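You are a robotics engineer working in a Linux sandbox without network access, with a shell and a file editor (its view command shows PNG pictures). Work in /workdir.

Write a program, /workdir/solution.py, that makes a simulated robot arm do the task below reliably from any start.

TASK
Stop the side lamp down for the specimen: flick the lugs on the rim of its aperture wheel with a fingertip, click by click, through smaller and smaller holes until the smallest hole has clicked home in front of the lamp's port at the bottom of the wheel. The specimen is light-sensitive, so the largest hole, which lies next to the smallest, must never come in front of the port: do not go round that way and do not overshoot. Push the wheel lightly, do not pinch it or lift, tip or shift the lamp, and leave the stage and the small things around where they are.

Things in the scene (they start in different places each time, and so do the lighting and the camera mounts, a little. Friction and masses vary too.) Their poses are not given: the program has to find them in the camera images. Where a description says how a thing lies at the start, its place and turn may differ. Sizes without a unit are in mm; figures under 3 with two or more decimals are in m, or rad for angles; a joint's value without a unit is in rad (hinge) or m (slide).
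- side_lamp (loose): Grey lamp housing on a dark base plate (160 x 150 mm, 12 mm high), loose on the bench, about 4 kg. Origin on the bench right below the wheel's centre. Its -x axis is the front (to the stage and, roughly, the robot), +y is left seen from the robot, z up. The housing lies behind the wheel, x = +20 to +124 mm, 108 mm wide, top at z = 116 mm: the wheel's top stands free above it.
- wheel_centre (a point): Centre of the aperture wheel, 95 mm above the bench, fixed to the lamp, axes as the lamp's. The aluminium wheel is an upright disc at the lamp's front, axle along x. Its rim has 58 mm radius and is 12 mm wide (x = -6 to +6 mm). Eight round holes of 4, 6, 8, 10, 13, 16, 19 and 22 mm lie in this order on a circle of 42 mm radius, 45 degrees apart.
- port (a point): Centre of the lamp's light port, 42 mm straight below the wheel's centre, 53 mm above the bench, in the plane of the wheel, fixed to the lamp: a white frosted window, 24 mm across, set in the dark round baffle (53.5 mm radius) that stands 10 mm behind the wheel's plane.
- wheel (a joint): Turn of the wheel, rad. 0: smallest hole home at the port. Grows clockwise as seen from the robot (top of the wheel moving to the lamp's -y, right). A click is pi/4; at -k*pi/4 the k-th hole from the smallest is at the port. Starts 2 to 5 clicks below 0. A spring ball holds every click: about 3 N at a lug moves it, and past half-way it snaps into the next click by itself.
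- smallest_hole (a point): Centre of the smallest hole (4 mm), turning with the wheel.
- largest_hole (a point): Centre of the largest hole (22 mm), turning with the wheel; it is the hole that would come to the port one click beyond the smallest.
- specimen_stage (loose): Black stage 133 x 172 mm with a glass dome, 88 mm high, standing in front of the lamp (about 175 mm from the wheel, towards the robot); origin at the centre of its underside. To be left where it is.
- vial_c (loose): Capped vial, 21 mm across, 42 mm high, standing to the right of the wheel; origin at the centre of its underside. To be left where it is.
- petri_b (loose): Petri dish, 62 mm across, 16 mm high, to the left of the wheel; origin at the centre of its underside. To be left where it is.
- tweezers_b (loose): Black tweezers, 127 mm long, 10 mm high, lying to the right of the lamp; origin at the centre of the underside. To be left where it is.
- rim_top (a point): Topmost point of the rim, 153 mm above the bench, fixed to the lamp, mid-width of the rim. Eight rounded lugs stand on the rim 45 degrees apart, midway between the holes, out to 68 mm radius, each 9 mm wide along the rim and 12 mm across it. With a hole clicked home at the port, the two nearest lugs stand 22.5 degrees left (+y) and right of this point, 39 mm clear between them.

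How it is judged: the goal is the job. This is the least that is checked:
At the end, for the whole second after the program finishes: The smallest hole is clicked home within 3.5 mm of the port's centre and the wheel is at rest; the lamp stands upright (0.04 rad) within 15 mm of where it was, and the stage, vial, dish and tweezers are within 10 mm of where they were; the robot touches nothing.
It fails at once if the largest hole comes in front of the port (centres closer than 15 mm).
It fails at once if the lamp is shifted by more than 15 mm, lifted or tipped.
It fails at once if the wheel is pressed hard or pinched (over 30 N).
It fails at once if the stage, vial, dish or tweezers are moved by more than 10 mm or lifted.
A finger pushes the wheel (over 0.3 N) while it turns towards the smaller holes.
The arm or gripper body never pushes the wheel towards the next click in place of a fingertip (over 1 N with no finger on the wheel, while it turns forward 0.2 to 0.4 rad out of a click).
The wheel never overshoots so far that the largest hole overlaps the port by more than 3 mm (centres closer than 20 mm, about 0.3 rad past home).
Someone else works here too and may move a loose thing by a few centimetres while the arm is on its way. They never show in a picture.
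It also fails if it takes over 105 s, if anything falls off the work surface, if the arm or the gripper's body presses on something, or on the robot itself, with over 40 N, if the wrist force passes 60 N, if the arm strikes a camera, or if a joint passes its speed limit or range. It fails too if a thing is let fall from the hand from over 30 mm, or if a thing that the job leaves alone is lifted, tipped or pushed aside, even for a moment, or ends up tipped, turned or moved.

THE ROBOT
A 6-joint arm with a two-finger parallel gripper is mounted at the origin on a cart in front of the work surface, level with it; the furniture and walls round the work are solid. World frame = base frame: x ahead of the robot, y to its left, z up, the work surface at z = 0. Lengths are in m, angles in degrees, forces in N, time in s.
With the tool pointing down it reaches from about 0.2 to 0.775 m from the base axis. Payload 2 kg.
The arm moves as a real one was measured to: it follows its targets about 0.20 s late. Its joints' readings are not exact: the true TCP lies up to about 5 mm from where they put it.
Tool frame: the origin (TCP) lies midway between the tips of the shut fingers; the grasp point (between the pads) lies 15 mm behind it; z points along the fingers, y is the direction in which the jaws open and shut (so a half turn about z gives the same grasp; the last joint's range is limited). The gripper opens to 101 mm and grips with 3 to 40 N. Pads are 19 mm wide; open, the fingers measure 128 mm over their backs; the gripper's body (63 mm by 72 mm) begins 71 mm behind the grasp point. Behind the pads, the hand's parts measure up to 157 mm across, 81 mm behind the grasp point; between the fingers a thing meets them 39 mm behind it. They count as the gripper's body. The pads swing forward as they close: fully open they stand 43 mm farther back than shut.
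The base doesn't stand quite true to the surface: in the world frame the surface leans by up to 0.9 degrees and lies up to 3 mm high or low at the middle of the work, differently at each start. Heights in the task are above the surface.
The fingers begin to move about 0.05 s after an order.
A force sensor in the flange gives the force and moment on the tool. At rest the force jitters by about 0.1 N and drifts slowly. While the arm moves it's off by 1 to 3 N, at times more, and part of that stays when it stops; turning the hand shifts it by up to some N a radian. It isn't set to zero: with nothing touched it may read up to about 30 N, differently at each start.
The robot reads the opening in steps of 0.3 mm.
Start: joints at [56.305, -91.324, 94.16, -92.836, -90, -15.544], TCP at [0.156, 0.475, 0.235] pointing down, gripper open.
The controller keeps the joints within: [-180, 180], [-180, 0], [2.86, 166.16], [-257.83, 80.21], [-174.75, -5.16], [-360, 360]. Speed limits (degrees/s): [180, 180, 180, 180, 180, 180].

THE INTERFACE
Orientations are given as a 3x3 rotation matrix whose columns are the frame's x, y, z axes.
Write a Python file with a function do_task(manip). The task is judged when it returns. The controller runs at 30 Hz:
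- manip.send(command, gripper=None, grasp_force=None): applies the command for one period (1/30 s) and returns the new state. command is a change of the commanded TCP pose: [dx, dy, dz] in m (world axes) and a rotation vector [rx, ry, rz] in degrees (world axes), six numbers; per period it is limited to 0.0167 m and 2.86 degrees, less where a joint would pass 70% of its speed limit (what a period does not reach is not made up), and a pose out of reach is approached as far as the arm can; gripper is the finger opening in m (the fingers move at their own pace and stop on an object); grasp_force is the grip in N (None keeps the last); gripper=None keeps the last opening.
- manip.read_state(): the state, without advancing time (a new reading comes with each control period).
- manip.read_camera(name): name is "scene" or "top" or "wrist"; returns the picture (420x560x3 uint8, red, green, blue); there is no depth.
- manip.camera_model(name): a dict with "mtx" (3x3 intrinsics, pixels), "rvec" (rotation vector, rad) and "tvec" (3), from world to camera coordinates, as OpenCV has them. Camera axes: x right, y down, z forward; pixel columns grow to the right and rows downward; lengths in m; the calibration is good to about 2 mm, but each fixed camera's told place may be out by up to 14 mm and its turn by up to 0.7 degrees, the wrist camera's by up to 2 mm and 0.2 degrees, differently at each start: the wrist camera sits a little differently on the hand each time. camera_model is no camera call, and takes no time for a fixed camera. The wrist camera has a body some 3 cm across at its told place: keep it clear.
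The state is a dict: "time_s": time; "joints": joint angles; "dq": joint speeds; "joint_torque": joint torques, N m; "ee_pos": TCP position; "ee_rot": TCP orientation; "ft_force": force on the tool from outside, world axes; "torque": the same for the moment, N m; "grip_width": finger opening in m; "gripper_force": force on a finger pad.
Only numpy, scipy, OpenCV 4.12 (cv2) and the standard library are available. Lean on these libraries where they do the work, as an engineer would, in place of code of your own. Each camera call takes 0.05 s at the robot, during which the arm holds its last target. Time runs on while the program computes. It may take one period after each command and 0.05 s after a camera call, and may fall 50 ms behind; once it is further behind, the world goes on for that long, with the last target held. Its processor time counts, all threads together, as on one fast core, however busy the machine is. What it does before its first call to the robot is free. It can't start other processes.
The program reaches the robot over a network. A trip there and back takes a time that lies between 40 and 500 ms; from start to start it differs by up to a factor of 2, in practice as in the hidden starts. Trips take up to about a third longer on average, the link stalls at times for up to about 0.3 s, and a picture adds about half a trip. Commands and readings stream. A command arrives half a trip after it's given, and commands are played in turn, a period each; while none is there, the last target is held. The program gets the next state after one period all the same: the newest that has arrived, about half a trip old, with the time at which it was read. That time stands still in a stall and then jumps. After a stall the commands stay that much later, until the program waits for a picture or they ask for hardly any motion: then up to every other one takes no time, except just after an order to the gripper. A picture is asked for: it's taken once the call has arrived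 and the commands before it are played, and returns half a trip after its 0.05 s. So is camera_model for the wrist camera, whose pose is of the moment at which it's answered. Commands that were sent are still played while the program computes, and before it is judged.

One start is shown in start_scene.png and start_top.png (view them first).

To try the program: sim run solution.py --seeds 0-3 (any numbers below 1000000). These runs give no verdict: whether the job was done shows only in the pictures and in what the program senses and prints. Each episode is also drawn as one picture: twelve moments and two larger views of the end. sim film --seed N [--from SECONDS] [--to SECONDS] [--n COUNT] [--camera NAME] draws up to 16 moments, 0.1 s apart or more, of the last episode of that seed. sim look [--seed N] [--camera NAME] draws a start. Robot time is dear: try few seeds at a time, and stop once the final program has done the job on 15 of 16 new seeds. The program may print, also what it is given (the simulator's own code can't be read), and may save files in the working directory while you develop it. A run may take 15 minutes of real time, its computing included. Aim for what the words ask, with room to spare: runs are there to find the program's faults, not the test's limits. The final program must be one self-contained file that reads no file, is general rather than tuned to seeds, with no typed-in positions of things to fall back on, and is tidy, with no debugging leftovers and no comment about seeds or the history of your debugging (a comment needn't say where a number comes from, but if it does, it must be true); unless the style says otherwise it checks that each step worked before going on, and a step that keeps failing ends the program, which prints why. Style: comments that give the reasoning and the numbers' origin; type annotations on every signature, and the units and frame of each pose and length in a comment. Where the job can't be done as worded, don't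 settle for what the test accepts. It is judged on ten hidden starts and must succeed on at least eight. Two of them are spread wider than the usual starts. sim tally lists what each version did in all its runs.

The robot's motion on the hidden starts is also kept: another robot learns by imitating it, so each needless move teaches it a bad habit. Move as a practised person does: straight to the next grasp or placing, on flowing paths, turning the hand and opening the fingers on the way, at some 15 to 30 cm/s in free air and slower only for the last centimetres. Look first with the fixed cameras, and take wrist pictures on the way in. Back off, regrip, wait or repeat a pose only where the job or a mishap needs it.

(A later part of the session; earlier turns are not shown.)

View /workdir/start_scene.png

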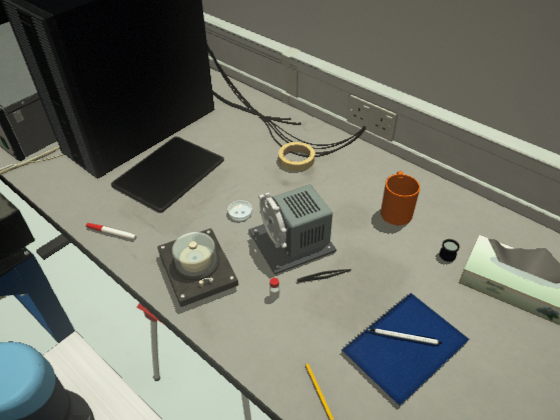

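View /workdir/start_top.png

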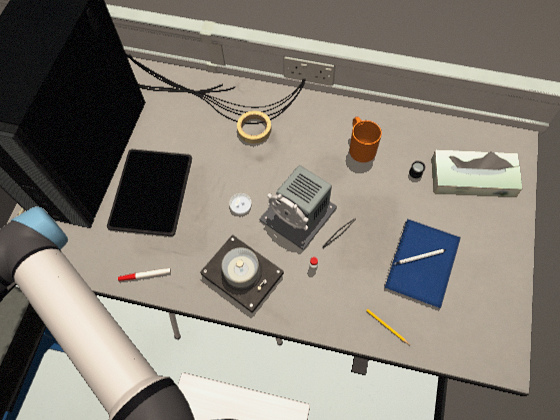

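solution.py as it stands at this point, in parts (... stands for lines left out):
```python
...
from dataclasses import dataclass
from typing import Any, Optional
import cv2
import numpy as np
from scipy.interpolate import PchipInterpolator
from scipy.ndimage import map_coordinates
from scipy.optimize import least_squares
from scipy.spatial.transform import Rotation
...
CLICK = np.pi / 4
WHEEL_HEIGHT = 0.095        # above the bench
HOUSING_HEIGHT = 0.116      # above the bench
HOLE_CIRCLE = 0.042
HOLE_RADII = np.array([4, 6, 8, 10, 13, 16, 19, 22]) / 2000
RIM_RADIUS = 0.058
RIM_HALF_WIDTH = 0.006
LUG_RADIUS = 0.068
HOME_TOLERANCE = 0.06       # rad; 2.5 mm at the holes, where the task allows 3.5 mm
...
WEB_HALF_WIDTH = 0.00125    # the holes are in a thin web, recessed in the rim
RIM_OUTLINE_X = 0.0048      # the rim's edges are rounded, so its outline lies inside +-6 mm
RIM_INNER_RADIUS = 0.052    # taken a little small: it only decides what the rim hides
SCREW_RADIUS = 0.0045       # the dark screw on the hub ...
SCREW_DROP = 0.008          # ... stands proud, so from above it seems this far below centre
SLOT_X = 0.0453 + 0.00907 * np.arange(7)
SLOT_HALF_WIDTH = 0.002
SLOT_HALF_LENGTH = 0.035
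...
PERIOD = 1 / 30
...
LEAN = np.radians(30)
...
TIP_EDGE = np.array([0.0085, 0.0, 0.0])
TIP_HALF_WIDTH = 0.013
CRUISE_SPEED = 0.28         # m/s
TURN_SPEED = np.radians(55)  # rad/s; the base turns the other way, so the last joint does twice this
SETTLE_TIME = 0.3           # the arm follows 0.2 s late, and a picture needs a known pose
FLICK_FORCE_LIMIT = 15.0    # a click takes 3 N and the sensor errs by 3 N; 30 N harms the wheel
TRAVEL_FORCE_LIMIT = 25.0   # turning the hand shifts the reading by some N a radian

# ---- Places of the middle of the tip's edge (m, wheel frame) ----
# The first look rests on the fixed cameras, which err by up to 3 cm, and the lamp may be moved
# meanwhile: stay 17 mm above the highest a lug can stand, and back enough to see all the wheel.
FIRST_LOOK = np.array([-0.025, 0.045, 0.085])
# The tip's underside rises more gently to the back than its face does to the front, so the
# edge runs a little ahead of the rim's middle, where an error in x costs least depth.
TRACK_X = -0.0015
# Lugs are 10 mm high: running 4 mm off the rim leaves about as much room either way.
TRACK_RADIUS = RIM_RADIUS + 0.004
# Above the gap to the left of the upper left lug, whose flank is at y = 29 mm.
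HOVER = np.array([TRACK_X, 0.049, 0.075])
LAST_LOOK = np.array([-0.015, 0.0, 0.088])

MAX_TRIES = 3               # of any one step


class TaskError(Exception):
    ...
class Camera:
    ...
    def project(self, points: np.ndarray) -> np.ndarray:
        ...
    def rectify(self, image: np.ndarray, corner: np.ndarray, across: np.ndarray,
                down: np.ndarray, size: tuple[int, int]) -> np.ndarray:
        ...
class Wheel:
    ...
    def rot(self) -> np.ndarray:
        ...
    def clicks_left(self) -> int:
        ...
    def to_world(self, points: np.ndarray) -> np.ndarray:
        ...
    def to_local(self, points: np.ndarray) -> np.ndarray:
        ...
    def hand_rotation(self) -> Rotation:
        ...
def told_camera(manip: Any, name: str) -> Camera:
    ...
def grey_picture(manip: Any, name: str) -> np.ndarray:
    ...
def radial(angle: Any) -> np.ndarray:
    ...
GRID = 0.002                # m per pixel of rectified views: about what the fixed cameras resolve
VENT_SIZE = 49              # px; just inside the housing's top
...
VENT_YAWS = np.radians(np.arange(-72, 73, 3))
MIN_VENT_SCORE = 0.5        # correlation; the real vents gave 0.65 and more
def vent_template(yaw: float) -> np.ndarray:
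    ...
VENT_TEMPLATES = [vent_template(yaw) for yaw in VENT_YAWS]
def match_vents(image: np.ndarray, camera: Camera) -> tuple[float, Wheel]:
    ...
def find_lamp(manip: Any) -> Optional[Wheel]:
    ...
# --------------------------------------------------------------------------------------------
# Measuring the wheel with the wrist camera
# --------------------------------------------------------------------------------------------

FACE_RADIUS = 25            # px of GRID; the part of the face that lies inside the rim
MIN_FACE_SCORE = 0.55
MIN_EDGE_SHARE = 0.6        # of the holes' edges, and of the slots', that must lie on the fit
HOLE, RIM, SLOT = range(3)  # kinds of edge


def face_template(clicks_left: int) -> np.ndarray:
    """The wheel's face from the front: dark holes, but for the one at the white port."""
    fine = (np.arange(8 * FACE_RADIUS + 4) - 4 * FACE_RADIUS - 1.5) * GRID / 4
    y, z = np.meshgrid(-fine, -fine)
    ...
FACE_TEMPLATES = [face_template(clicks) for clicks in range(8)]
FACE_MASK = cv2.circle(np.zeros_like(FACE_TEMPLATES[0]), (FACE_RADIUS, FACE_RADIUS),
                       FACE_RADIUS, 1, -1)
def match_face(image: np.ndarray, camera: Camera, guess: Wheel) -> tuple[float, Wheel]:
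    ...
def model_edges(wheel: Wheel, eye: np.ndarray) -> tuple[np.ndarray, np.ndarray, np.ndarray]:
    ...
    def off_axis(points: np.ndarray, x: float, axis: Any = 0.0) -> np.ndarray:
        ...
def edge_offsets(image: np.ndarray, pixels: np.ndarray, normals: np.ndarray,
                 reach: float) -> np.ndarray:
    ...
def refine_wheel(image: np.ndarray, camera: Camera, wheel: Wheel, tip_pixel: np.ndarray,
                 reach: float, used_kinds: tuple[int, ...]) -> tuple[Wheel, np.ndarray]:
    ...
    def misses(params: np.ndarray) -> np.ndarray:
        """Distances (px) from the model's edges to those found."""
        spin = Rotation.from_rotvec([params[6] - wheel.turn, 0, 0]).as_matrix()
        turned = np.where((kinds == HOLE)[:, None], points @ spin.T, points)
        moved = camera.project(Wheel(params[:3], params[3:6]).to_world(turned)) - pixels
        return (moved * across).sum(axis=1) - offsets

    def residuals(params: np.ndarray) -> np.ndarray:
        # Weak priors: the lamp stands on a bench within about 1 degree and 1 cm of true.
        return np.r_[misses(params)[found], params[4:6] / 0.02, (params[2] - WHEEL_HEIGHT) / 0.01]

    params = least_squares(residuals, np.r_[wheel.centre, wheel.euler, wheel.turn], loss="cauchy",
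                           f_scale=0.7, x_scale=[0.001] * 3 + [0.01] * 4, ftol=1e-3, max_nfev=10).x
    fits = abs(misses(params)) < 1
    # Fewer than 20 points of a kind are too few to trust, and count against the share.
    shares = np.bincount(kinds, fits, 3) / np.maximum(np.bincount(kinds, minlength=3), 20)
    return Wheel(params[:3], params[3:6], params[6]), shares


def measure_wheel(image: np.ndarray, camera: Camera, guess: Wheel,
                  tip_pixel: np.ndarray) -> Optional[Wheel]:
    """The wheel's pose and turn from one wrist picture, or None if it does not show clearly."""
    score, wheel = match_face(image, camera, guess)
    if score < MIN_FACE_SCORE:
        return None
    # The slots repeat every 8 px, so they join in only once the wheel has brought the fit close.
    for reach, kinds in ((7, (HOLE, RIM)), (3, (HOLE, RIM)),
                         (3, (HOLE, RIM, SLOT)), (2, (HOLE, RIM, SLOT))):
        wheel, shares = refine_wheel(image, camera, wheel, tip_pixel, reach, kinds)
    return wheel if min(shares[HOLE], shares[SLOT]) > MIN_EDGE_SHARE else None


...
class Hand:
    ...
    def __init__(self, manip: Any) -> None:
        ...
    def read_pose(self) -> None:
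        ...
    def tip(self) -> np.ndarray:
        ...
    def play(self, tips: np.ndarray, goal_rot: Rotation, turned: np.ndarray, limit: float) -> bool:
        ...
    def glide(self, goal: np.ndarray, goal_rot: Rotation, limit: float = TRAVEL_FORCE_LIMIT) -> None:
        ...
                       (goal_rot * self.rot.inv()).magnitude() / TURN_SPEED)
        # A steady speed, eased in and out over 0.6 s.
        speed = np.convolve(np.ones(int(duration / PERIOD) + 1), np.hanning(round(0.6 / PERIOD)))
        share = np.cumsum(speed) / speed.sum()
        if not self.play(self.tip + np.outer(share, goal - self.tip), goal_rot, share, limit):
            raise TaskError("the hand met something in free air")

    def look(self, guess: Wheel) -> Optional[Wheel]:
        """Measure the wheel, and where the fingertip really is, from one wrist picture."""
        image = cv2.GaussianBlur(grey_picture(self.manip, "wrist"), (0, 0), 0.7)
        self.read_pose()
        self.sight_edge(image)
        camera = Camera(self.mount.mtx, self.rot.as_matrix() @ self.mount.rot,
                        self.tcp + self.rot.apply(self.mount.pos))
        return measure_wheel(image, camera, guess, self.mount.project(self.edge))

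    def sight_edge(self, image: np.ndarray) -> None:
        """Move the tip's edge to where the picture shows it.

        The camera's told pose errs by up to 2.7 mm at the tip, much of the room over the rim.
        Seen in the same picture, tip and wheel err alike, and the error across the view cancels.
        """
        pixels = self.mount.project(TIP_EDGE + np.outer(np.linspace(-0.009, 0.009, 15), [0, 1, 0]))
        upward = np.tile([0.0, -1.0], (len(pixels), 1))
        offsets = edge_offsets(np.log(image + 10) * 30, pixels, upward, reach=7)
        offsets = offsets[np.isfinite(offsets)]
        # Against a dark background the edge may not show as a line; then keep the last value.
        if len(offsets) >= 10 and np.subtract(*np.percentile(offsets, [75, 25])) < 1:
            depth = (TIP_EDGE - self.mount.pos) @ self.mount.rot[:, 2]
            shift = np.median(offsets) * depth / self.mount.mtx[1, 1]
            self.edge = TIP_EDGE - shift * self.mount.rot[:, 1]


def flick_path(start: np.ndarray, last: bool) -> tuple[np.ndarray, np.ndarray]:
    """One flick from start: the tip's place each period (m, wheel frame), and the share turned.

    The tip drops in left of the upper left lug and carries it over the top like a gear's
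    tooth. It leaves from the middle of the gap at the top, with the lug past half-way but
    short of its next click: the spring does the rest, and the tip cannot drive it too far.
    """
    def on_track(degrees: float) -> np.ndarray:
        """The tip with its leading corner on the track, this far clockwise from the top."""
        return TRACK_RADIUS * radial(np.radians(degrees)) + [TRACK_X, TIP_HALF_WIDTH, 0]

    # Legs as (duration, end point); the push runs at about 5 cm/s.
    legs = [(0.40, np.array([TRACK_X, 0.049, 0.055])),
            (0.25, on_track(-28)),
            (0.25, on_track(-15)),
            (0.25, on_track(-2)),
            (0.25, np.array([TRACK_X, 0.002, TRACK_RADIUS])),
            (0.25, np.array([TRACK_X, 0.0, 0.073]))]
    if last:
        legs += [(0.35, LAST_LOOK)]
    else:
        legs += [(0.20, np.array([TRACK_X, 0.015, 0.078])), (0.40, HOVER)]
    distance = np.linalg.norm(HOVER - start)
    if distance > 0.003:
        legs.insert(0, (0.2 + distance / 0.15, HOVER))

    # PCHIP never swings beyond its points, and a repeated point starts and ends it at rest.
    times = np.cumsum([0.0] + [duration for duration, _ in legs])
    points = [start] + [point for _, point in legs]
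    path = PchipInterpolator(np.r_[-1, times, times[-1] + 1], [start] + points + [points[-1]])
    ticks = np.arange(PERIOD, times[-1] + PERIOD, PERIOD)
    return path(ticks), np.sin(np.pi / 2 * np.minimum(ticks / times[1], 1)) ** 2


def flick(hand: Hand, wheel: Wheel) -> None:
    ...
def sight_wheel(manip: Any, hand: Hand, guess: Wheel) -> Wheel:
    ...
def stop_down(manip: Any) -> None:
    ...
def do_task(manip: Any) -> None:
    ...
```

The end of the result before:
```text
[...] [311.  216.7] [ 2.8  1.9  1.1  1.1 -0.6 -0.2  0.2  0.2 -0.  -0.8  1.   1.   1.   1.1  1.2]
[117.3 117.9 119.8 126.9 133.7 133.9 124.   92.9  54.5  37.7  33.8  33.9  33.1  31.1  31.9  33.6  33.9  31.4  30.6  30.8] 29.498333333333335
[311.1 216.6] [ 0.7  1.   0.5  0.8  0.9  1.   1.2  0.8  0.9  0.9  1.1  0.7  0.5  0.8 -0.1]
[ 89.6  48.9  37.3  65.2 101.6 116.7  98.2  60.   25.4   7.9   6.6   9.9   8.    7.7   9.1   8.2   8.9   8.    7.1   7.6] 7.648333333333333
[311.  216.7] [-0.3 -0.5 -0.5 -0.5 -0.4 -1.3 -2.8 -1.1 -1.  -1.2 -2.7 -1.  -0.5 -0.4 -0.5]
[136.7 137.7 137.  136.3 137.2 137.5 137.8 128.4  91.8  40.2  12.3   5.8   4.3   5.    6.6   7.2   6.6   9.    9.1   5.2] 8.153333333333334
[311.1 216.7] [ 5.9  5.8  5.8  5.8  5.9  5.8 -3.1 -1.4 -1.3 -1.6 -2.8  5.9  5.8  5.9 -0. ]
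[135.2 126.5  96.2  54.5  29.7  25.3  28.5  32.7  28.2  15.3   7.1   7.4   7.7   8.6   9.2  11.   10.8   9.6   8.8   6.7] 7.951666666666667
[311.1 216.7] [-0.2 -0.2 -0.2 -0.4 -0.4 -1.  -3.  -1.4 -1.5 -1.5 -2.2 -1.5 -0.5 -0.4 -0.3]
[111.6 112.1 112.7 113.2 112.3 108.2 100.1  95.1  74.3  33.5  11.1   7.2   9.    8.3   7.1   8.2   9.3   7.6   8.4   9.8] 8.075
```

```bash
cd /workdir; python3 - <<'E'
s=open('solution.py').read()
a=s.index('    def look(self'); b=s.index('def flick_path')
s=s[:a]+'''    def look(self, guess: Wheel) -> Optional[Wheel]:
        """Measure the wheel, and where the fingertip really is, from one wrist picture."""
        image = cv2.GaussianBlur(grey_picture(self.manip, "wrist"), (0, 0), 0.7)
        self.read_pose()
        camera = Camera(self.mount.mtx, self.rot.as_matrix() @ self.mount.rot,
                        self.tcp + self.rot.apply(self.mount.pos))
        wheel = measure_wheel(image, camera, guess, self.mount.project(self.edge))
        if wheel is not None:
            self.sight_edge(image, camera, wheel)
        return wheel

    def sight_edge(self, image: np.ndarray, camera: Camera, wheel: Wheel) -> None:
        """Move the tip's edge to where the picture shows it, if it shows as a clean line.

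        The camera's told pose errs by up to 2.7 mm at the tip, much of the room over the rim.
        Seen in the same picture, tip and wheel err alike, and the error across the view cancels.
        """
        # The pads leave a notch in the middle of the edge, so use its two ends (m, tool frame).
        points = TIP_EDGE + np.outer(np.outer([-1, 1], np.linspace(0.006, 0.010, 6)), [0, 1, 0])
        # A vent slot behind the black finger would pass for a part of it.
        eye = wheel.to_local(camera.pos)
        rays = wheel.to_local(self.tcp + self.rot.apply(points)) - eye
        behind_y = eye[1] + rays[:, 1] * (HOUSING_HEIGHT - WHEEL_HEIGHT - eye[2]) / rays[:, 2]
        upward = np.tile([0.0, -1.0], (len(points), 1))
        offsets = edge_offsets(30 * np.log(image + 10), self.mount.project(points), upward, reach=7)
        offsets = offsets[np.isfinite(offsets) & (abs(behind_y) > SLOT_HALF_LENGTH + 0.003)]
        if len(offsets) >= 5 and np.subtract(*np.percentile(offsets, [80, 20])) < 0.7:
            depth = (TIP_EDGE - self.mount.pos) @ self.mount.rot[:, 2]
            shift = np.median(offsets) * depth / self.mount.mtx[1, 1]
            self.edge = TIP_EDGE - shift * self.mount.rot[:, 1]


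'''+s[b:]
s=s.replace("FIRST_LOOK = np.array([-0.025, 0.045, 0.085])","FIRST_LOOK = np.array([-0.025, 0.052, 0.085])")
open('solution.py','w').write(s)
E
cat > dev/wrap.py <<'E'

# ---------------- development logging ----------------
import pickle, os
class _M:
    def __init__(s,m): s.m=m; s.log=[]; s.fixed=[]
    def send(s,c,**k):
        st=s.m.send(c,**k); s.log.append((np.array(c),st)); return st
    def read_camera(s,n):
        im=s.m.read_camera(n)
        if n!='wrist': s.fixed.append((n,im,s.m.camera_model(n)))
        return im
    def __getattr__(s,n): return getattr(s.m,n)
_L=[];_sh=[None];_sc=[None]
_mw=measure_wheel;_rw=refine_wheel;_mf=match_face;_se=Hand.sight_edge;_dt=do_task
def refine_wheel(*a):
    r=_rw(*a);_sh[0]=r[1];return r
def match_face(*a):
    r=_mf(*a);_sc[0]=r[0];return r
def measure_wheel(image,camera,guess,tip):
    w=_mw(image,camera,guess,tip)
    _L.append(dict(im=image.astype(np.float16),cam=(camera.mtx,camera.rot,camera.pos),guess=(guess.centre,guess.euler,guess.turn),tip=tip,w=w and (w.centre,w.euler,w.turn),n=len(_mm.log),t=_mm.read_state()['time_s']))
    np.set_printoptions(precision=2,suppress=True)
    print('  t %.1f'%_L[-1]['t'],'sc %.2f'%_sc[0],_sh[0],w and ((w.centre*1e3).round(1),'d',((w.centre-guess.centre)*1e3).round(1),np.degrees(w.euler).round(1),round(float(w.turn/CLICK),3)),'tip %.1f'%tip[1])
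    return w
def do_task(manip):
    global _mm
    _mm=_M(manip)
    try: _main(_mm)
    finally: pickle.dump(dict(log=_mm.log,looks=_L,fixed=_mm.fixed),open(f'/workdir/data/{_TAG}_{os.getpid()}.pkl','wb'))
_main=_dt;_TAG='r'
E
cat > dev/touch.py <<'E'
_TAG='touch'
def _main(m):
    hand=Hand(m); rough=find_lamp(m); hand.glide(rough.to_world(FIRST_LOOK),rough.hand_rotation())
    w=sight_wheel(m,hand,rough); hand.glide(w.to_world(HOVER),w.hand_rotation()); w=sight_wheel(m,hand,w); print('edge',hand.edge*1e3)
    def creep(d,n,lim):
        for _ in range(10): m.send(np.zeros(6))
        f0=m.read_state()['ft_force']; rows=[]
        for i in range(n):
            step=w.rot@np.array(d)*.00006; s=m.send(np.r_[step,0,0,0]); hand.tcp=hand.tcp+step
            rows.append(np.r_[w.to_local(s['ee_pos']+s['ee_rot']@hand.edge)*1e3,(s['ft_force']-f0)@w.rot])
            if np.linalg.norm(rows[-1][3:])>lim: break
        for _ in range(14):
            s=m.send(np.zeros(6)); rows.append(np.r_[w.to_local(s['ee_pos']+s['ee_rot']@hand.edge)*1e3,(s['ft_force']-f0)@w.rot])
        print(np.array(rows[-24::3])); print('cmd',w.to_local(hand.tip)*1e3)
    g=lambda *p: hand.glide(w.to_world(np.array(p)),hand.rot,np.inf)
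    g(TRACK_X,0,.075);g(TRACK_X,0,.061); creep([0,0,-1],110,2.5)
    g(TRACK_X,0,.075);g(*HOVER);g(TRACK_X,.049,.056);g(TRACK_X,.045,.056);creep([0,-1,0],130,2.)
    g(TRACK_X,.049,.056);g(*HOVER)
E
cat solution.py dev/wrap.py dev/touch.py > dev/_touch.py; sim run dev/_touch.py --seeds 3-4
```

```text
seed 3: ran (22.93 s, 0.28 s of it while the program computed)
  peaks (forces smoothed over 0.04 s; joint_speed as a share of its limit): {'wrist_N': 9.66, 'joint_speed': 0.46}
  printed:
      t 5.2 sc 0.90 [0.94 0.55 1.  ] (array([662.7,  -7.9,  97.4]), 'd', array([4. , 4.8, 2.4]), array([ 3.8, -1.1,  0.2]), -4.999) tip 216.7
      t 6.8 sc 0.89 [0.91 0.55 1.  ] (array([662.2,  -7.1,  97.3]), 'd', array([-0.5,  0.7, -0.1]), array([ 3.8, -1.1,  0.2]), -4.999) tip 214.5
    edge [9.48 0.   0.38]
    [[-1.42 -0.01 57.68 -0.61  0.29  0.26]
     [-1.39 -0.03 57.54 -0.86  0.27  1.06]
     [-1.35 -0.02 57.45 -1.31  0.18  1.51]
     [-1.31 -0.04 57.36 -1.34  0.13  2.34]
     [-1.27 -0.05 57.27 -2.26  0.07  3.42]
     [-1.23 -0.06 57.21 -2.65  0.31  4.34]
     [-1.21 -0.08 57.12 -3.25  0.18  5.46]
     [-1.16 -0.09 57.06 -4.04  0.04  6.46]]
    cmd [-1.5  -0.   56.02]
    [[-1.45 42.47 56.03  1.18  0.34  0.2 ]
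     [-1.44 42.33 56.04  0.88  0.89  0.42]
     [-1.43 42.18 56.07  0.89  1.28  0.44]
     [-1.42 42.06 56.08  0.96  1.52  0.99]
     [-1.4  41.91 56.11  0.52  1.86  0.8 ]
     [-1.39 41.78 56.12  0.2   2.01  0.81]
     [-1.38 41.65 56.14  0.03  2.36  1.67]
     [-1.37 41.5  56.17 -0.29  2.59  2.  ]]
    cmd [-1.5  40.86 56.  ]
seed 4: ran (22.4 s, 0.35 s of it while the program computed)
  peaks (forces smoothed over 0.04 s; joint_speed as a share of its limit): {'wrist_N': 6.79, 'joint_speed': 0.4}
  printed:
      t 5.1 sc 0.92 [0.99 0.72 1.  ] (array([649.1,  16.6,  99.1]), 'd', array([14.6, -3. ,  4.1]), array([-17. ,   0.2,  -0.2]), -2.995) tip 216.7
      t 6.8 sc 0.91 [0.99 0.7  1.  ] (array([647.9,  17.6,  99. ]), 'd', array([-1.1,  1.1, -0.1]), array([-17.3,   0.3,  -0.1]), -2.996) tip 211.8
    edge [10.66  0.    0.84]
    [[-1.44  0.01 58.44 -0.73  0.62  0.31]
     [-1.42  0.01 58.29 -0.89  0.45  0.84]
     [-1.38  0.01 58.19 -1.04  0.73  1.35]
     [-1.35  0.01 58.1  -1.53  0.49  1.91]
     [-1.32  0.04 58.01 -1.95  0.49  3.14]
     [-1.28  0.05 57.92 -2.37  0.53  3.42]
     [-1.25  0.05 57.83 -2.73  1.05  3.99]
     [-1.22  0.07 57.78 -3.04  0.64  4.93]]
    cmd [-1.5  -0.   56.92]
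    [[-1.43 42.33 56.09  0.71  1.66  0.1 ]
     [-1.43 42.19 56.12  0.63  1.43  0.22]
     [-1.42 42.05 56.15  0.83  1.68 -0.12]
     [-1.42 41.92 56.17  0.74  2.02  0.26]
     [-1.41 41.78 56.2   0.54  1.66  0.24]
     [-1.41 41.64 56.22  0.5   2.17  0.35]
     [-1.4  41.5  56.25  0.03  2.57  0.6 ]
     [-1.4  41.38 56.29 -0.07  2.95  1.25]]
    cmd [-1.5  40.68 56.  ]
seed 3 drawn, picture: /workdir/pics/film_10_3.png
seed 4 drawn, picture: /workdir/pics/film_10_4.png
2 run
```

```bash
cd /workdir; sed -i 's/TRACK_X, 0.049,/TRACK_X, 0.050,/' solution.py; cat solution.py dev/wrap.py > dev/_run.py; sim run dev/_run.py --seeds 0-3
```

```text
seed 0: ran (22.69 s, 0.79 s of it while the program computed)
  peaks (forces smoothed over 0.04 s; joint_speed as a share of its limit): {'wrist_N': 4.32, 'joint_speed': 0.45}
  printed:
      t 5.1 sc 0.92 [0.91 0.75 1.  ] (array([643.5, -34. , 101.9]), 'd', array([-4.9,  3. ,  6.9]), array([ 0.5, -0.1,  0.4]), -4.999) tip 216.7
    Clicks to go: 5
      t 8.6 sc 0.91 [0.97 0.7  1.  ] (array([642.9, -32.9, 101.8]), 'd', array([-0.6,  1.1, -0. ]), array([ 0.3, -0.1,  0.4]), -4.001) tip 216.7
    Clicks to go: 4
      t 11.9 sc 0.93 [1.   0.64 1.  ] (array([642.8, -32.4, 101.9]), 'd', array([-0.1,  0.5,  0.1]), array([ 0.4, -0. ,  0.4]), -2.997) tip 216.7
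    Clicks to go: 3
      t 15.1 sc 0.94 [0.99 0.62 1.  ] (array([642.8, -32.8, 102. ]), 'd', array([-0.1, -0.4,  0.1]), array([ 0.4, -0. ,  0.3]), -1.997) tip 216.6
    Clicks to go: 2
      t 18.3 sc 0.90 [0.88 0.62 1.  ] (array([642.8, -32.4, 101.9]), 'd', array([ 0. ,  0.4, -0.1]), array([ 0.4, -0. ,  0.3]), -0.999) tip 216.6
    Clicks to go: 1
      t 21.2 sc 0.92 [0.92 0.68 1.  ] (array([642.8, -33.9, 102.2]), 'd', array([ 0. , -1.5,  0.3]), array([ 0.6, -0.1,  0.3]), 0.001) tip 216.7
    The smallest hole is home, 0.0 mm off centre.
seed 1: ran (15.82 s, 0.59 s of it while the program computed)
  peaks (forces smoothed over 0.04 s; joint_speed as a share of its limit): {'wrist_N': 6.62, 'joint_speed': 0.52}
  printed:
      t 5.0 sc 0.93 [0.99 0.82 1.  ] (array([555. ,  20.4,  98.8]), 'd', array([ 5.8, -8.3,  3.8]), array([31.1,  0.6,  0.2]), -2.997) tip 216.7
    Clicks to go: 3
      t 8.4 sc 0.93 [0.98 0.8  1.  ] (array([554.4,  21.3,  98.7]), 'd', array([-0.6,  0.9, -0.1]), array([31. ,  0.7,  0.2]), -1.999) tip 215.6
    Clicks to go: 2
      t 11.5 sc 0.88 [0.9  0.82 1.  ] (array([554.4,  21.3,  98.7]), 'd', array([-0. ,  0.1, -0. ]), array([31. ,  0.7,  0.3]), -1.003) tip 215.6
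    Clicks to go: 1
      t 14.4 sc 0.93 [0.89 0.71 1.  ] (array([554.5,  20.5,  99.1]), 'd', array([ 0.2, -0.8,  0.4]), array([31.2,  0.7,  0.1]), 0.001) tip 215.6
    The smallest hole is home, 0.0 mm off centre.
seed 2: ran (20.52 s, 0.71 s of it while the program computed)
  peaks (forces smoothed over 0.04 s; joint_speed as a share of its limit): {'wrist_N': 3.48, 'joint_speed': 0.37}
  printed:
      t 5.6 sc 0.88 [0.94 0.73 1.  ] (array([670.4,  16.1,  99.1]), 'd', array([-2.6, -6.3,  4.1]), array([-17.5,  -0.1,   0.9]), -3.996) tip 216.7
    Clicks to go: 4
      t 9.3 sc 0.89 [0.98 0.59 1.  ] (array([670.4,  17.1,  98.8]), 'd', array([ 0. ,  1. , -0.3]), array([-17.5,  -0.1,   1.1]), -3.002) tip 217.1
    Clicks to go: 3
      t 12.7 sc 0.93 [0.96 0.59 1.  ] (array([670.4,  17.1,  98.8]), 'd', array([-0., -0.,  0.]), array([-17.6,  -0.1,   1. ]), -2.0) tip 217.1
    Clicks to go: 2
      t 16.0 sc 0.93 [0.91 0.59 1.  ] (array([670.4,  17.2,  98.8]), 'd', array([-0. ,  0.1,  0. ]), array([-17.5,  -0.1,   1. ]), -1.001) tip 217.1
    Clicks to go: 1
      t 19.0 sc 0.90 [0.95 0.61 1.  ] (array([668.9,  16.6, 100.6]), 'd', array([-1.5, -0.6,  1.8]), array([-17.4,  -0.1,   1.3]), -0.004) tip 217.1
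    The smallest hole is home, 0.1 mm off centre.
seed 3: ran (25.9 s, 0.91 s of it while the program computed)
  peaks (forces smoothed over 0.04 s; joint_speed as a share of its limit): {'wrist_N': 5.28, 'joint_speed': 0.46}
  printed:
      t 5.2 sc 0.90 [0.94 0.55 1.  ] (array([662.7,  -7.9,  97.4]), 'd', array([4. , 4.8, 2.4]), array([ 3.8, -1.1,  0.2]), -4.999) tip 216.7
    Clicks to go: 5
      t 8.9 sc 0.91 [0.98 0.54 1.  ] (array([662. ,  -6. ,  97.2]), 'd', array([-0.8,  1.8, -0.3]), array([ 3.7, -1.1,  0.2]), -3.999) tip 214.5
    Clicks to go: 4
      t 12.1 sc 0.91 [1.   0.54 1.  ] (array([661.9,  -6.5,  97.3]), 'd', array([-0.1, -0.4,  0.2]), array([ 3.8, -1.1,  0.3]), -3.001) tip 214.5
    Clicks to go: 3
      t 15.4 sc 0.94 [0.96 0.61 1.  ] (array([661.9,  -6.2,  97.3]), 'd', array([ 0. ,  0.3, -0.1]), array([ 3.9, -1.1,  0.3]), -2.0) tip 214.5
    Clicks to go: 2
      t 18.6 sc 0.87 [0.87 0.52 1.  ] (array([662. ,  -6.4,  97.2]), 'd', array([ 0.1, -0.2, -0. ]), array([ 3.9, -1.2,  0.3]), -1.001) tip 214.4
    Clicks to go: 1
      t 21.6 sc 0.92 [0.44 0.52 0.38] None tip 214.5
    The wheel does not show clearly; looking from farther back.
      t 24.4 sc 0.89 [0.86 0.4  1.  ] (array([661.6,  -7.5,  97.8]), 'd', array([5.7, 4.1, 2.8]), array([ 3.8, -1.1,  0.4]), -0.003) tip 214.5
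    The smallest hole is home, 0.1 mm off centre.
seed 0 drawn, picture: /workdir/pics/film_14_0.png
seed 1 drawn, picture: /workdir/pics/film_14_1.png
seed 2 drawn, picture: /workdir/pics/film_14_2.png
seed 3 drawn, picture: /workdir/pics/film_14_3.png
4 run
```

View /workdir/pics/film_14_3.png

```bash
cd /workdir; cat > dev/v4.py <<'E'
import sys,glob,pickle,time;sys.path.insert(0,'.')
from solution import *
np.set_printoptions(precision=1,suppress=True,linewidth=150)
out=[]
for f in sorted(glob.glob('data/r_*')):
    d=pickle.load(open(f,'rb')); L=d['looks']
    for l in L[-1:]+[l for l in L if l['w'] is None]+L[:1]:
        im=l['im'].astype(np.float32); cam=Camera(*l['cam']); G=Wheel(*l['guess'])
        sc,W0=match_face(im,cam,G); W=Wheel(*l['w']) if l['w'] else W0
        print(f,(W0.centre-(W.centre if l['w'] else G.centre))*1e3)
        o=cv2.cvtColor(cv2.resize(np.clip(im[:260,100:400]*1.3,0,255).astype(np.uint8),None,fx=2,fy=2,interpolation=cv2.INTER_CUBIC),cv2.COLOR_GRAY2BGR)
        for p in cam.project(W.to_world(model_edges(W,W.to_local(cam.pos))[0])): cv2.circle(o,tuple(int(a) for a in (p+.5-[100,0])*2),1,(0,255,0),-1)
        out.append(o)
cv2.imwrite('pics/a.png',np.vstack([np.hstack(out[i:i+3]) for i in (0,3,6)]))
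l=L[1]; W=Wheel(*l['w'])
for c,s in d['log'][l['n']:L[2]['n']]: print(round(s['time_s'],2),W.to_local(s['ee_pos']+s['ee_rot']@TIP_EDGE)*1e3,(s['ft_force']-d['log'][l['n']][1]['ft_force'])@W.rot)
E
python3 dev/v4.py
```

View /workdir/pics/a.png

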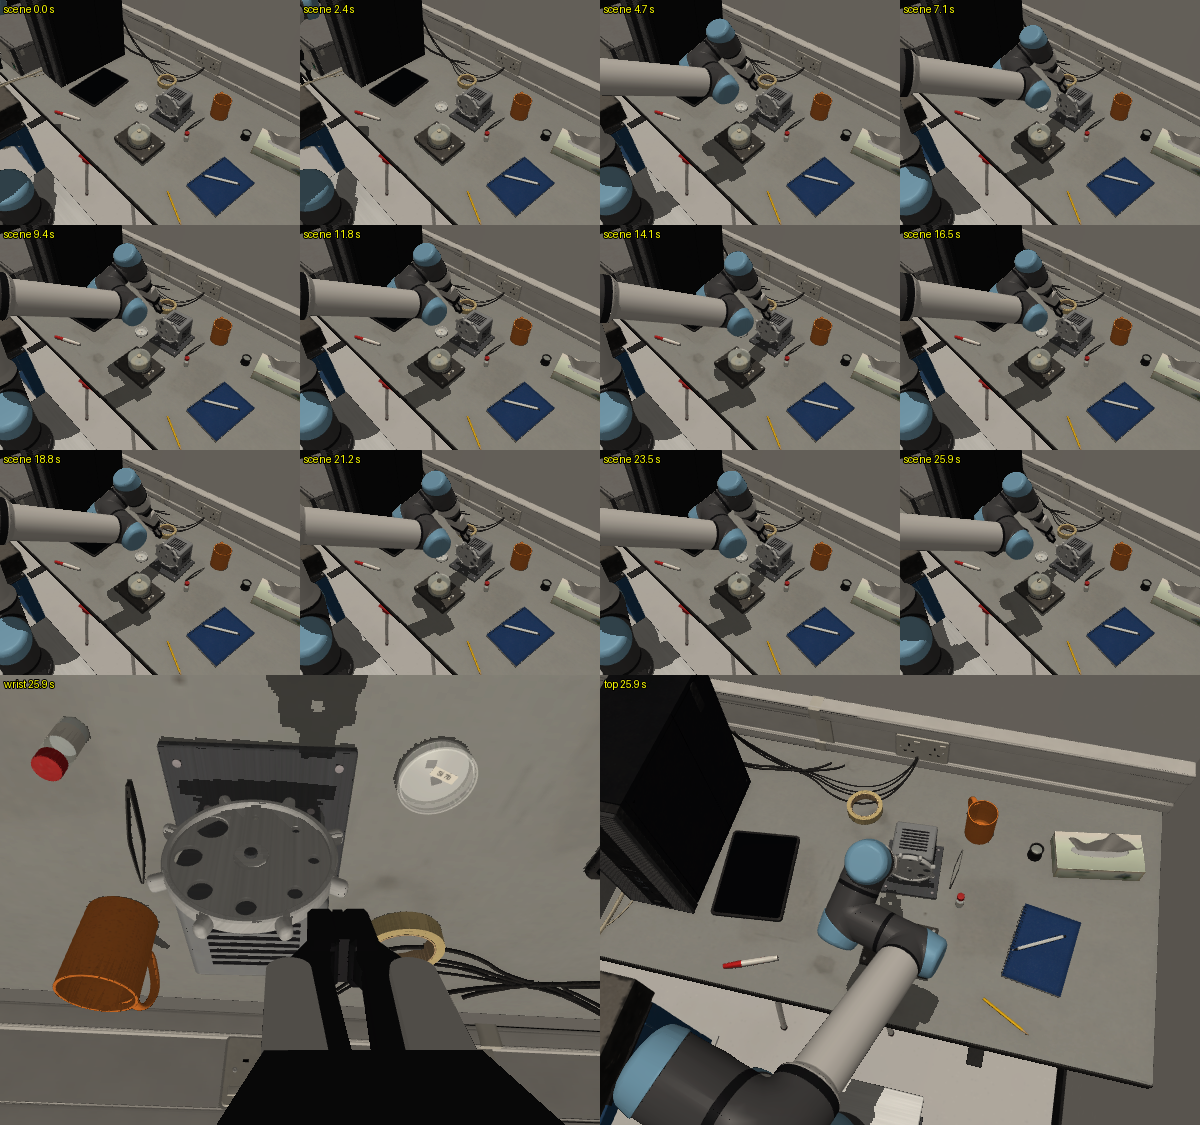

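```text
data/r_1314.pkl [-0.  -0.5 -0.3]
data/r_1314.pkl [ 4.9 -1.  -4.9]
data/r_1315.pkl [ 1.5  0.6 -1.8]
data/r_1315.pkl [ 0.1 -1.3 -0.1]
data/r_1316.pkl [ 4.  -1.  -4.8]
data/r_1316.pkl [ 0. -0.  0.]
data/r_1316.pkl [ 5.7 -0.1 -6.4]
data/r_1318.pkl [-0.2  0.8 -0.4]
data/r_1318.pkl [-0.8 -0.3  0.2]
8.46 [-1.2 48.8 75.5] [0. 0. 0.]
8.49 [-1.2 48.8 75.5] [ 0.3 -0.1 -0.1]
8.53 [-1.2 48.9 75.5] [ 0.2  0.1 -0.2]
8.57 [-1.2 48.9 75.5] [-0.1  0.  -0.1]
8.6 [-1.2 48.9 75.5] [ 0.1  0.2 -0.1]
8.62 [-1.2 48.9 75.5] [-0.  0.  0.]
8.67 [-1.2 48.9 75.5] [-0.   0.2  0.1]
8.69 [-1.2 48.9 75.5] [-0. -0.  0.]
8.73 [-1.2 48.9 75.5] [ 0.2 -0.1 -0.1]
8.77 [-1.2 48.9 75.4] [ 0.3 -0.2  0.2]
8.8 [-1.2 48.9 75.2] [-0.   0.2  0.1]
8.82 [-1.2 48.9 75.1] [-0.3 -0.1  0.6]
8.87 [-1.2 48.9 74.2] [-0.3  0.3  0.9]
8.9 [-1.2 49.  73.1] [-0.3  0.   0.5]
8.93 [-1.2 49.1 72.1] [ 0.   0.3 -0. ]
8.95 [-1.2 49.1 71. ] [ 0.1  0.5 -0.4]
8.98 [-1.2 49.2 69.3] [ 0.4  0.4 -0.1]
9.01 [-1.2 49.3 67.9] [ 0.5 -0.3 -0.5]
9.07 [-1.2 49.5 64.5] [ 0.4 -0.1  0.1]
9.09 [-1.2 49.6 63.1] [ 0.2 -0.2 -0.4]
9.12 [-1.2 49.8 61.4] [-0.4  0.4  0.3]
9.17 [-1.2 49.9 59.6] [ 0.1  0.  -0.1]
9.19 [-1.2 49.8 58.8] [0.5 0.4 0.6]
9.22 [-1.2 49.6 57.9] [1.  0.7 0. ]
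9.27 [-1.2 49.2 57. ] [ 0.5  1.1 -0.8]
9.29 [-1.2 48.8 56.6] [ 0.8  2.  -0.1]
9.32 [-1.2 48.1 56.2] [0.3 1.4 0.2]
9.35 [-1.2 47.5 56. ] [0.2 0.9 0.1]
9.39 [-1.2 46.3 55.7] [-0.   0.9 -0.7]
9.42 [-1.2 45.4 55.6] [ 0.2  0.8 -0.7]
9.46 [-1.2 44.  55.6] [ 0.6  0.6 -0.8]
9.5 [-1.2 42.4 55.8] [0.1 3.3 1. ]
9.53 [-1.1 41.5 56.1] [-0.8  6.   2.1]
9.57 [-1.  39.7 56.7] [-1.5  5.5  4. ]
9.59 [-1.  38.5 57.2] [-1.6  6.   4.4]
9.62 [-1.  36.8 57.8] [-1.8  4.6  4.4]
9.65 [-1.  35.5 58.3] [-1.2  4.1  3.7]
9.69 [-1.  33.2 59.1] [-0.2  4.2  3.3]
9.73 [-1.  31.  59.7] [-0.8  3.6  2.9]
9.77 [-1.  29.1 60.2] [-1.2  3.3  2.6]
9.79 [-1.  27.7 60.5] [-1.2  2.5  1.9]
9.82 [-1.  25.9 60.9] [0.3 2.3 1.3]
9.87 [-1.  23.5 61.3] [0.1 1.7 0.5]
9.89 [-1.  22.1 61.5] [0.3 1.9 0.2]
9.93 [-1.  20.3 61.8] [0.3 1.5 0.2]
9.97 [-1.1 17.9 62. ] [ 0.3  0.9 -1.3]
9.99 [-1.1 16.4 62. ] [ 0.1  1.  -1.1]
10.03 [-1.1 13.9 62.1] [ 0.6  0.3 -0.2]
10.06 [-1.1 12.4 62.2] [ 0.9  0.8 -0.1]
10.1 [-1.2 10.  62.2] [ 1.5 -5.4  0.1]
10.12 [-1.1  8.6 62.3] [0.6 0.2 0.5]
10.16 [-1.2  7.1 62.4] [ 0.1 -0.3 -0.1]
10.19 [-1.2  5.8 62.5] [ 1.4  0.6 -0.3]
10.22 [-1.2  4.7 62.9] [ 0.1  0.3 -1.3]
10.26 [-1.2  3.8 63.5] [ 0.4  0.3 -0.5]
10.29 [-1.2  3.  64.3] [ 0.8  0.1 -0.8]
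10.32 [-1.2  2.3 65.5] [ 0.   0.1 -0. ]
10.36 [-1.2  1.8 66.8] [ 0.6  0.1 -0.8]
10.39 [-1.2  1.4 68.1] [ 0.2  0.1 -0.7]
10.43 [-1.2  1.2 69.5] [ 0.5  0.4 -0.1]
10.46 [-1.2  1.4 70.8] [ 1.   0.  -0.4]
10.49 [-1.2  1.9 72. ] [ 0.8 -0.1 -0.3]
10.53 [-1.2  2.9 73.2] [ 0.  -0.1 -0.8]
10.55 [-1.2  4.  74. ] [ 0.1 -0.6 -1.1]
10.59 [-1.2  6.4 75.2] [ 0.6 -0.9 -0.7]
10.62 [-1.1  8.6 76. ] [ 0.6 -1.3 -1.3]
10.66 [-1.2 11.1 76.5] [ 0.1 -0.7 -0.1]
10.7 [-1.1 14.4 77.1] [ 0.3 -0.4 -0.3]
10.72 [-1.1 16.7 77.2] [ 0.5 -1.1 -0.5]
10.77 [-1.1 20.6 77.4] [-0.1  0.2 -0.4]
10.8 [-1.1 24.  77.3] [ 0.4 -0.  -0.5]
10.82 [-1.1 26.6 77.3] [ 0.8  0.8 -0.1]
10.86 [-1.1 30.  77.1] [0.9 0.5 0.3]
10.89 [-1.1 33.4 76.9] [ 0.4  0.2 -0.5]
10.93 [-1.1 37.3 76.6] [ 0.2  0.  -0.2]
10.97 [-1.1 40.1 76.4] [0.8 0.7 0.5]
10.99 [-1.1 41.9 76.2] [ 1.  -0.1 -0.3]
```

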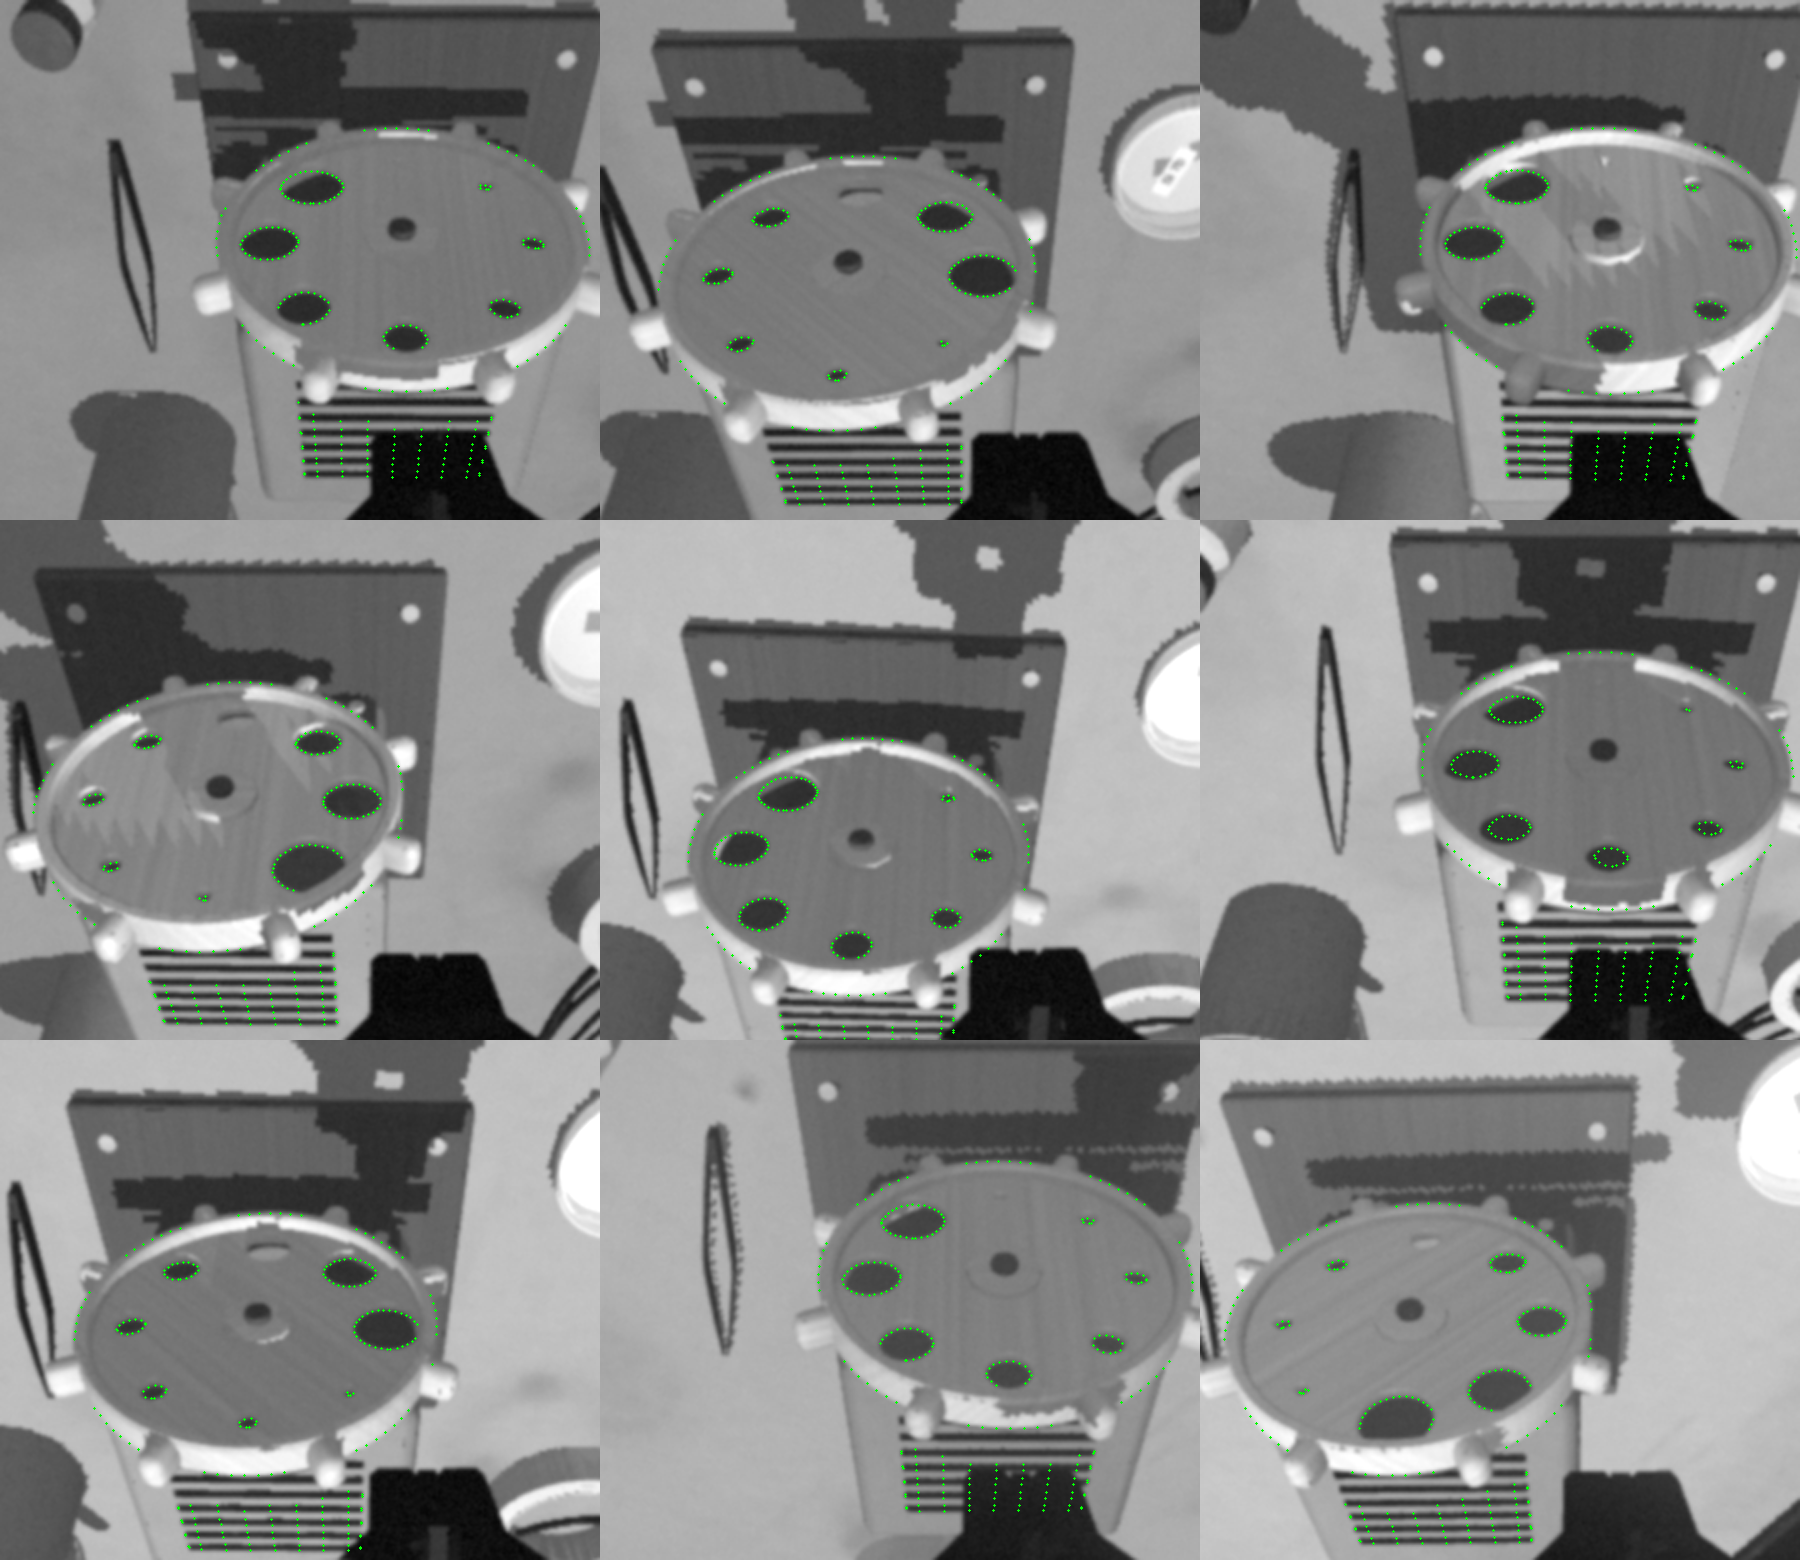

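```bash
cd /workdir; python3 - <<'E'
s=open('solution.py').read()
s=s.replace('''    def residuals(params: np.ndarray) -> np.ndarray:
        # Weak priors: the lamp stands on a bench within about 1 degree and 1 cm of true.
        return np.r_[misses(params)[found], params[4:6] / 0.02, (params[2] - WHEEL_HEIGHT) / 0.01]

    params = least_squares(residuals, np.r_[wheel.centre, wheel.euler, wheel.turn], loss="cauchy",
                           f_scale=0.7, x_scale=[0.001] * 3 + [0.01] * 4, ftol=1e-3, max_nfev=10).x
''','''    def residuals(params: np.ndarray) -> np.ndarray:
        # A miss of a third of the reach counts as one, so the fit tightens as the reach shrinks.
        # Weak priors: the lamp stands on a bench within about 1 degree and 1 cm of true.
        return np.r_[misses(params)[found] * 3 / reach,
                     params[4:6] / 0.02, (params[2] - WHEEL_HEIGHT) / 0.01]

    params = least_squares(residuals, np.r_[wheel.centre, wheel.euler, wheel.turn], loss="cauchy",
                           x_scale=[0.001] * 3 + [0.01] * 4, ftol=1e-3, max_nfev=10).x
''')
s=s.replace('''    # The slots repeat every 8 px, so they join in only once the wheel has brought the fit close.
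    for reach, kinds in ((7, (HOLE, RIM)), (3, (HOLE, RIM)),
                         (3, (HOLE, RIM, SLOT)), (2, (HOLE, RIM, SLOT))):
        wheel, shares = refine_wheel(image, camera, wheel, tip_pixel, reach, kinds)
    return wheel if min(shares[HOLE], shares[SLOT]) > MIN_EDGE_SHARE else None
''','''    # The holes lead. Glints lie beside the rim's outline and the slots repeat every 8 px, so
    # these join in only once the fit is close.
    for reach, kinds in ((5, (HOLE,)), (3, (HOLE, RIM)),
                         (3, (HOLE, RIM, SLOT)), (2, (HOLE, RIM, SLOT))):
        wheel, shares = refine_wheel(image, camera, wheel, tip_pixel, reach, kinds)
    upright = abs(wheel.euler[1:]).max() < MAX_SEEN_TILT
    return wheel if upright and min(shares[HOLE], shares[SLOT]) > MIN_EDGE_SHARE else None
''')
s=s.replace('''HOLE, RIM, SLOT = range(3)''','''MAX_SEEN_TILT = 0.05        # rad; three times the bench's lean, so more means a wrong fit
HOLE, RIM, SLOT = range(3)''')
open('solution.py','w').write(s)
E
cat > dev/stress.py <<'E'
import os;os.environ['OMP_NUM_THREADS']=os.environ['OPENBLAS_NUM_THREADS']='1'
import sys,glob,pickle,time;sys.path.insert(0,'.')
import solution as S
from solution import *
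from multiprocessing import Pool
cv2.setNumThreads(1)
np.set_printoptions(precision=2,suppress=True,linewidth=150)
rw=S.refine_wheel
def w(*a):
    global sh
    r=rw(*a); sh=r[1]; return r
S.refine_wheel=w
def job(f):
    d=pickle.load(open(f,'rb')); L=d['looks']; rng=np.random.default_rng(len(L)); out=[]
    ws=[l['w'] for l in L if l['w']]; c=np.median([w[0] for w in ws],0); e=np.median([w[1] for w in ws],0)
    for i,l in enumerate(L):
        im=l['im'].astype(np.float32); cam=Camera(*l['cam'])
        for rep in range(int(sys.argv[2])):
            dy=rng.uniform(-1,1)*float(sys.argv[1])
            G=Wheel(np.r_[c[:2]+rng.uniform(-.05,.05,2),.095],np.array([e[0]+np.radians(dy),0,0]))
            W=measure_wheel(im,cam,G,l['tip'])
            if W is None: print(f,i,'None dy %.1f'%dy,sh); out.append([np.nan]*7); continue
            err=(W.centre-c)@W.rot*1e3
            if abs(err).max()>2.2 or (l['w'] and abs(W.turn-l['w'][2])>.03): print(f,i,'err',err,W.turn/CLICK,sh,'dy %.1f'%dy)
            out.append([*err,W.turn/CLICK-round(W.turn/CLICK),*sh])
    return out
r=np.array(sum(Pool(4).map(job,sorted(glob.glob('data/r_*'))),[]))
print(len(r),'fail',np.isnan(r[:,0]).sum(),'\nstd',np.nanstd(r,0),'\nmin',np.nanmin(r,0),'\nmax',np.nanmax(r,0))
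E
python3 dev/stress.py 4 6; python3 dev/stress.py 15 6
```

```text
data/r_1316.pkl 5 None dy -3.7 [0.41 0.55 0.4 ]
data/r_1316.pkl 5 None dy 0.4 [0.4  0.55 0.44]
data/r_1316.pkl 5 None dy -1.2 [0.46 0.48 0.63]
132 fail 3 
std [0.38 0.62 0.41 0.   0.04 0.11 0.  ] 
min [-1.32 -1.49 -0.15 -0.01  0.86  0.36  1.  ] 
max [0.72 0.47 1.86 0.01 1.   0.82 1.  ]
data/r_1318.pkl 0 None dy -12.6 [0.46 0.36 0.68]
data/r_1318.pkl 1 None dy 13.3 [0.98 0.8  1.  ]
data/r_1318.pkl 1 None dy 13.8 [0.98 0.8  1.  ]
data/r_1318.pkl 2 None dy 11.5 [0.31 0.25 0.56]
data/r_1318.pkl 2 None dy -13.7 [0.31 0.25 0.56]
data/r_1314.pkl 0 None dy -14.7 [0.29 0.32 0.67]
data/r_1314.pkl 2 None dy -13.0 [0.42 0.27 0.22]
data/r_1314.pkl 4 None dy 14.8 [0.33 0.21 0.24]
data/r_1316.pkl 0 None dy -8.2 [0.43 0.32 0.24]
data/r_1316.pkl 0 None dy -14.8 [0.43 0.32 0.24]
132 fail 12 
std [0.39 0.6  0.43 0.   0.05 0.11 0.01] 
min [-1.33 -1.49 -0.14 -0.01  0.83  0.36  0.86] 
max [0.72 0.47 1.87 0.01 1.   0.82 1.  ]
```

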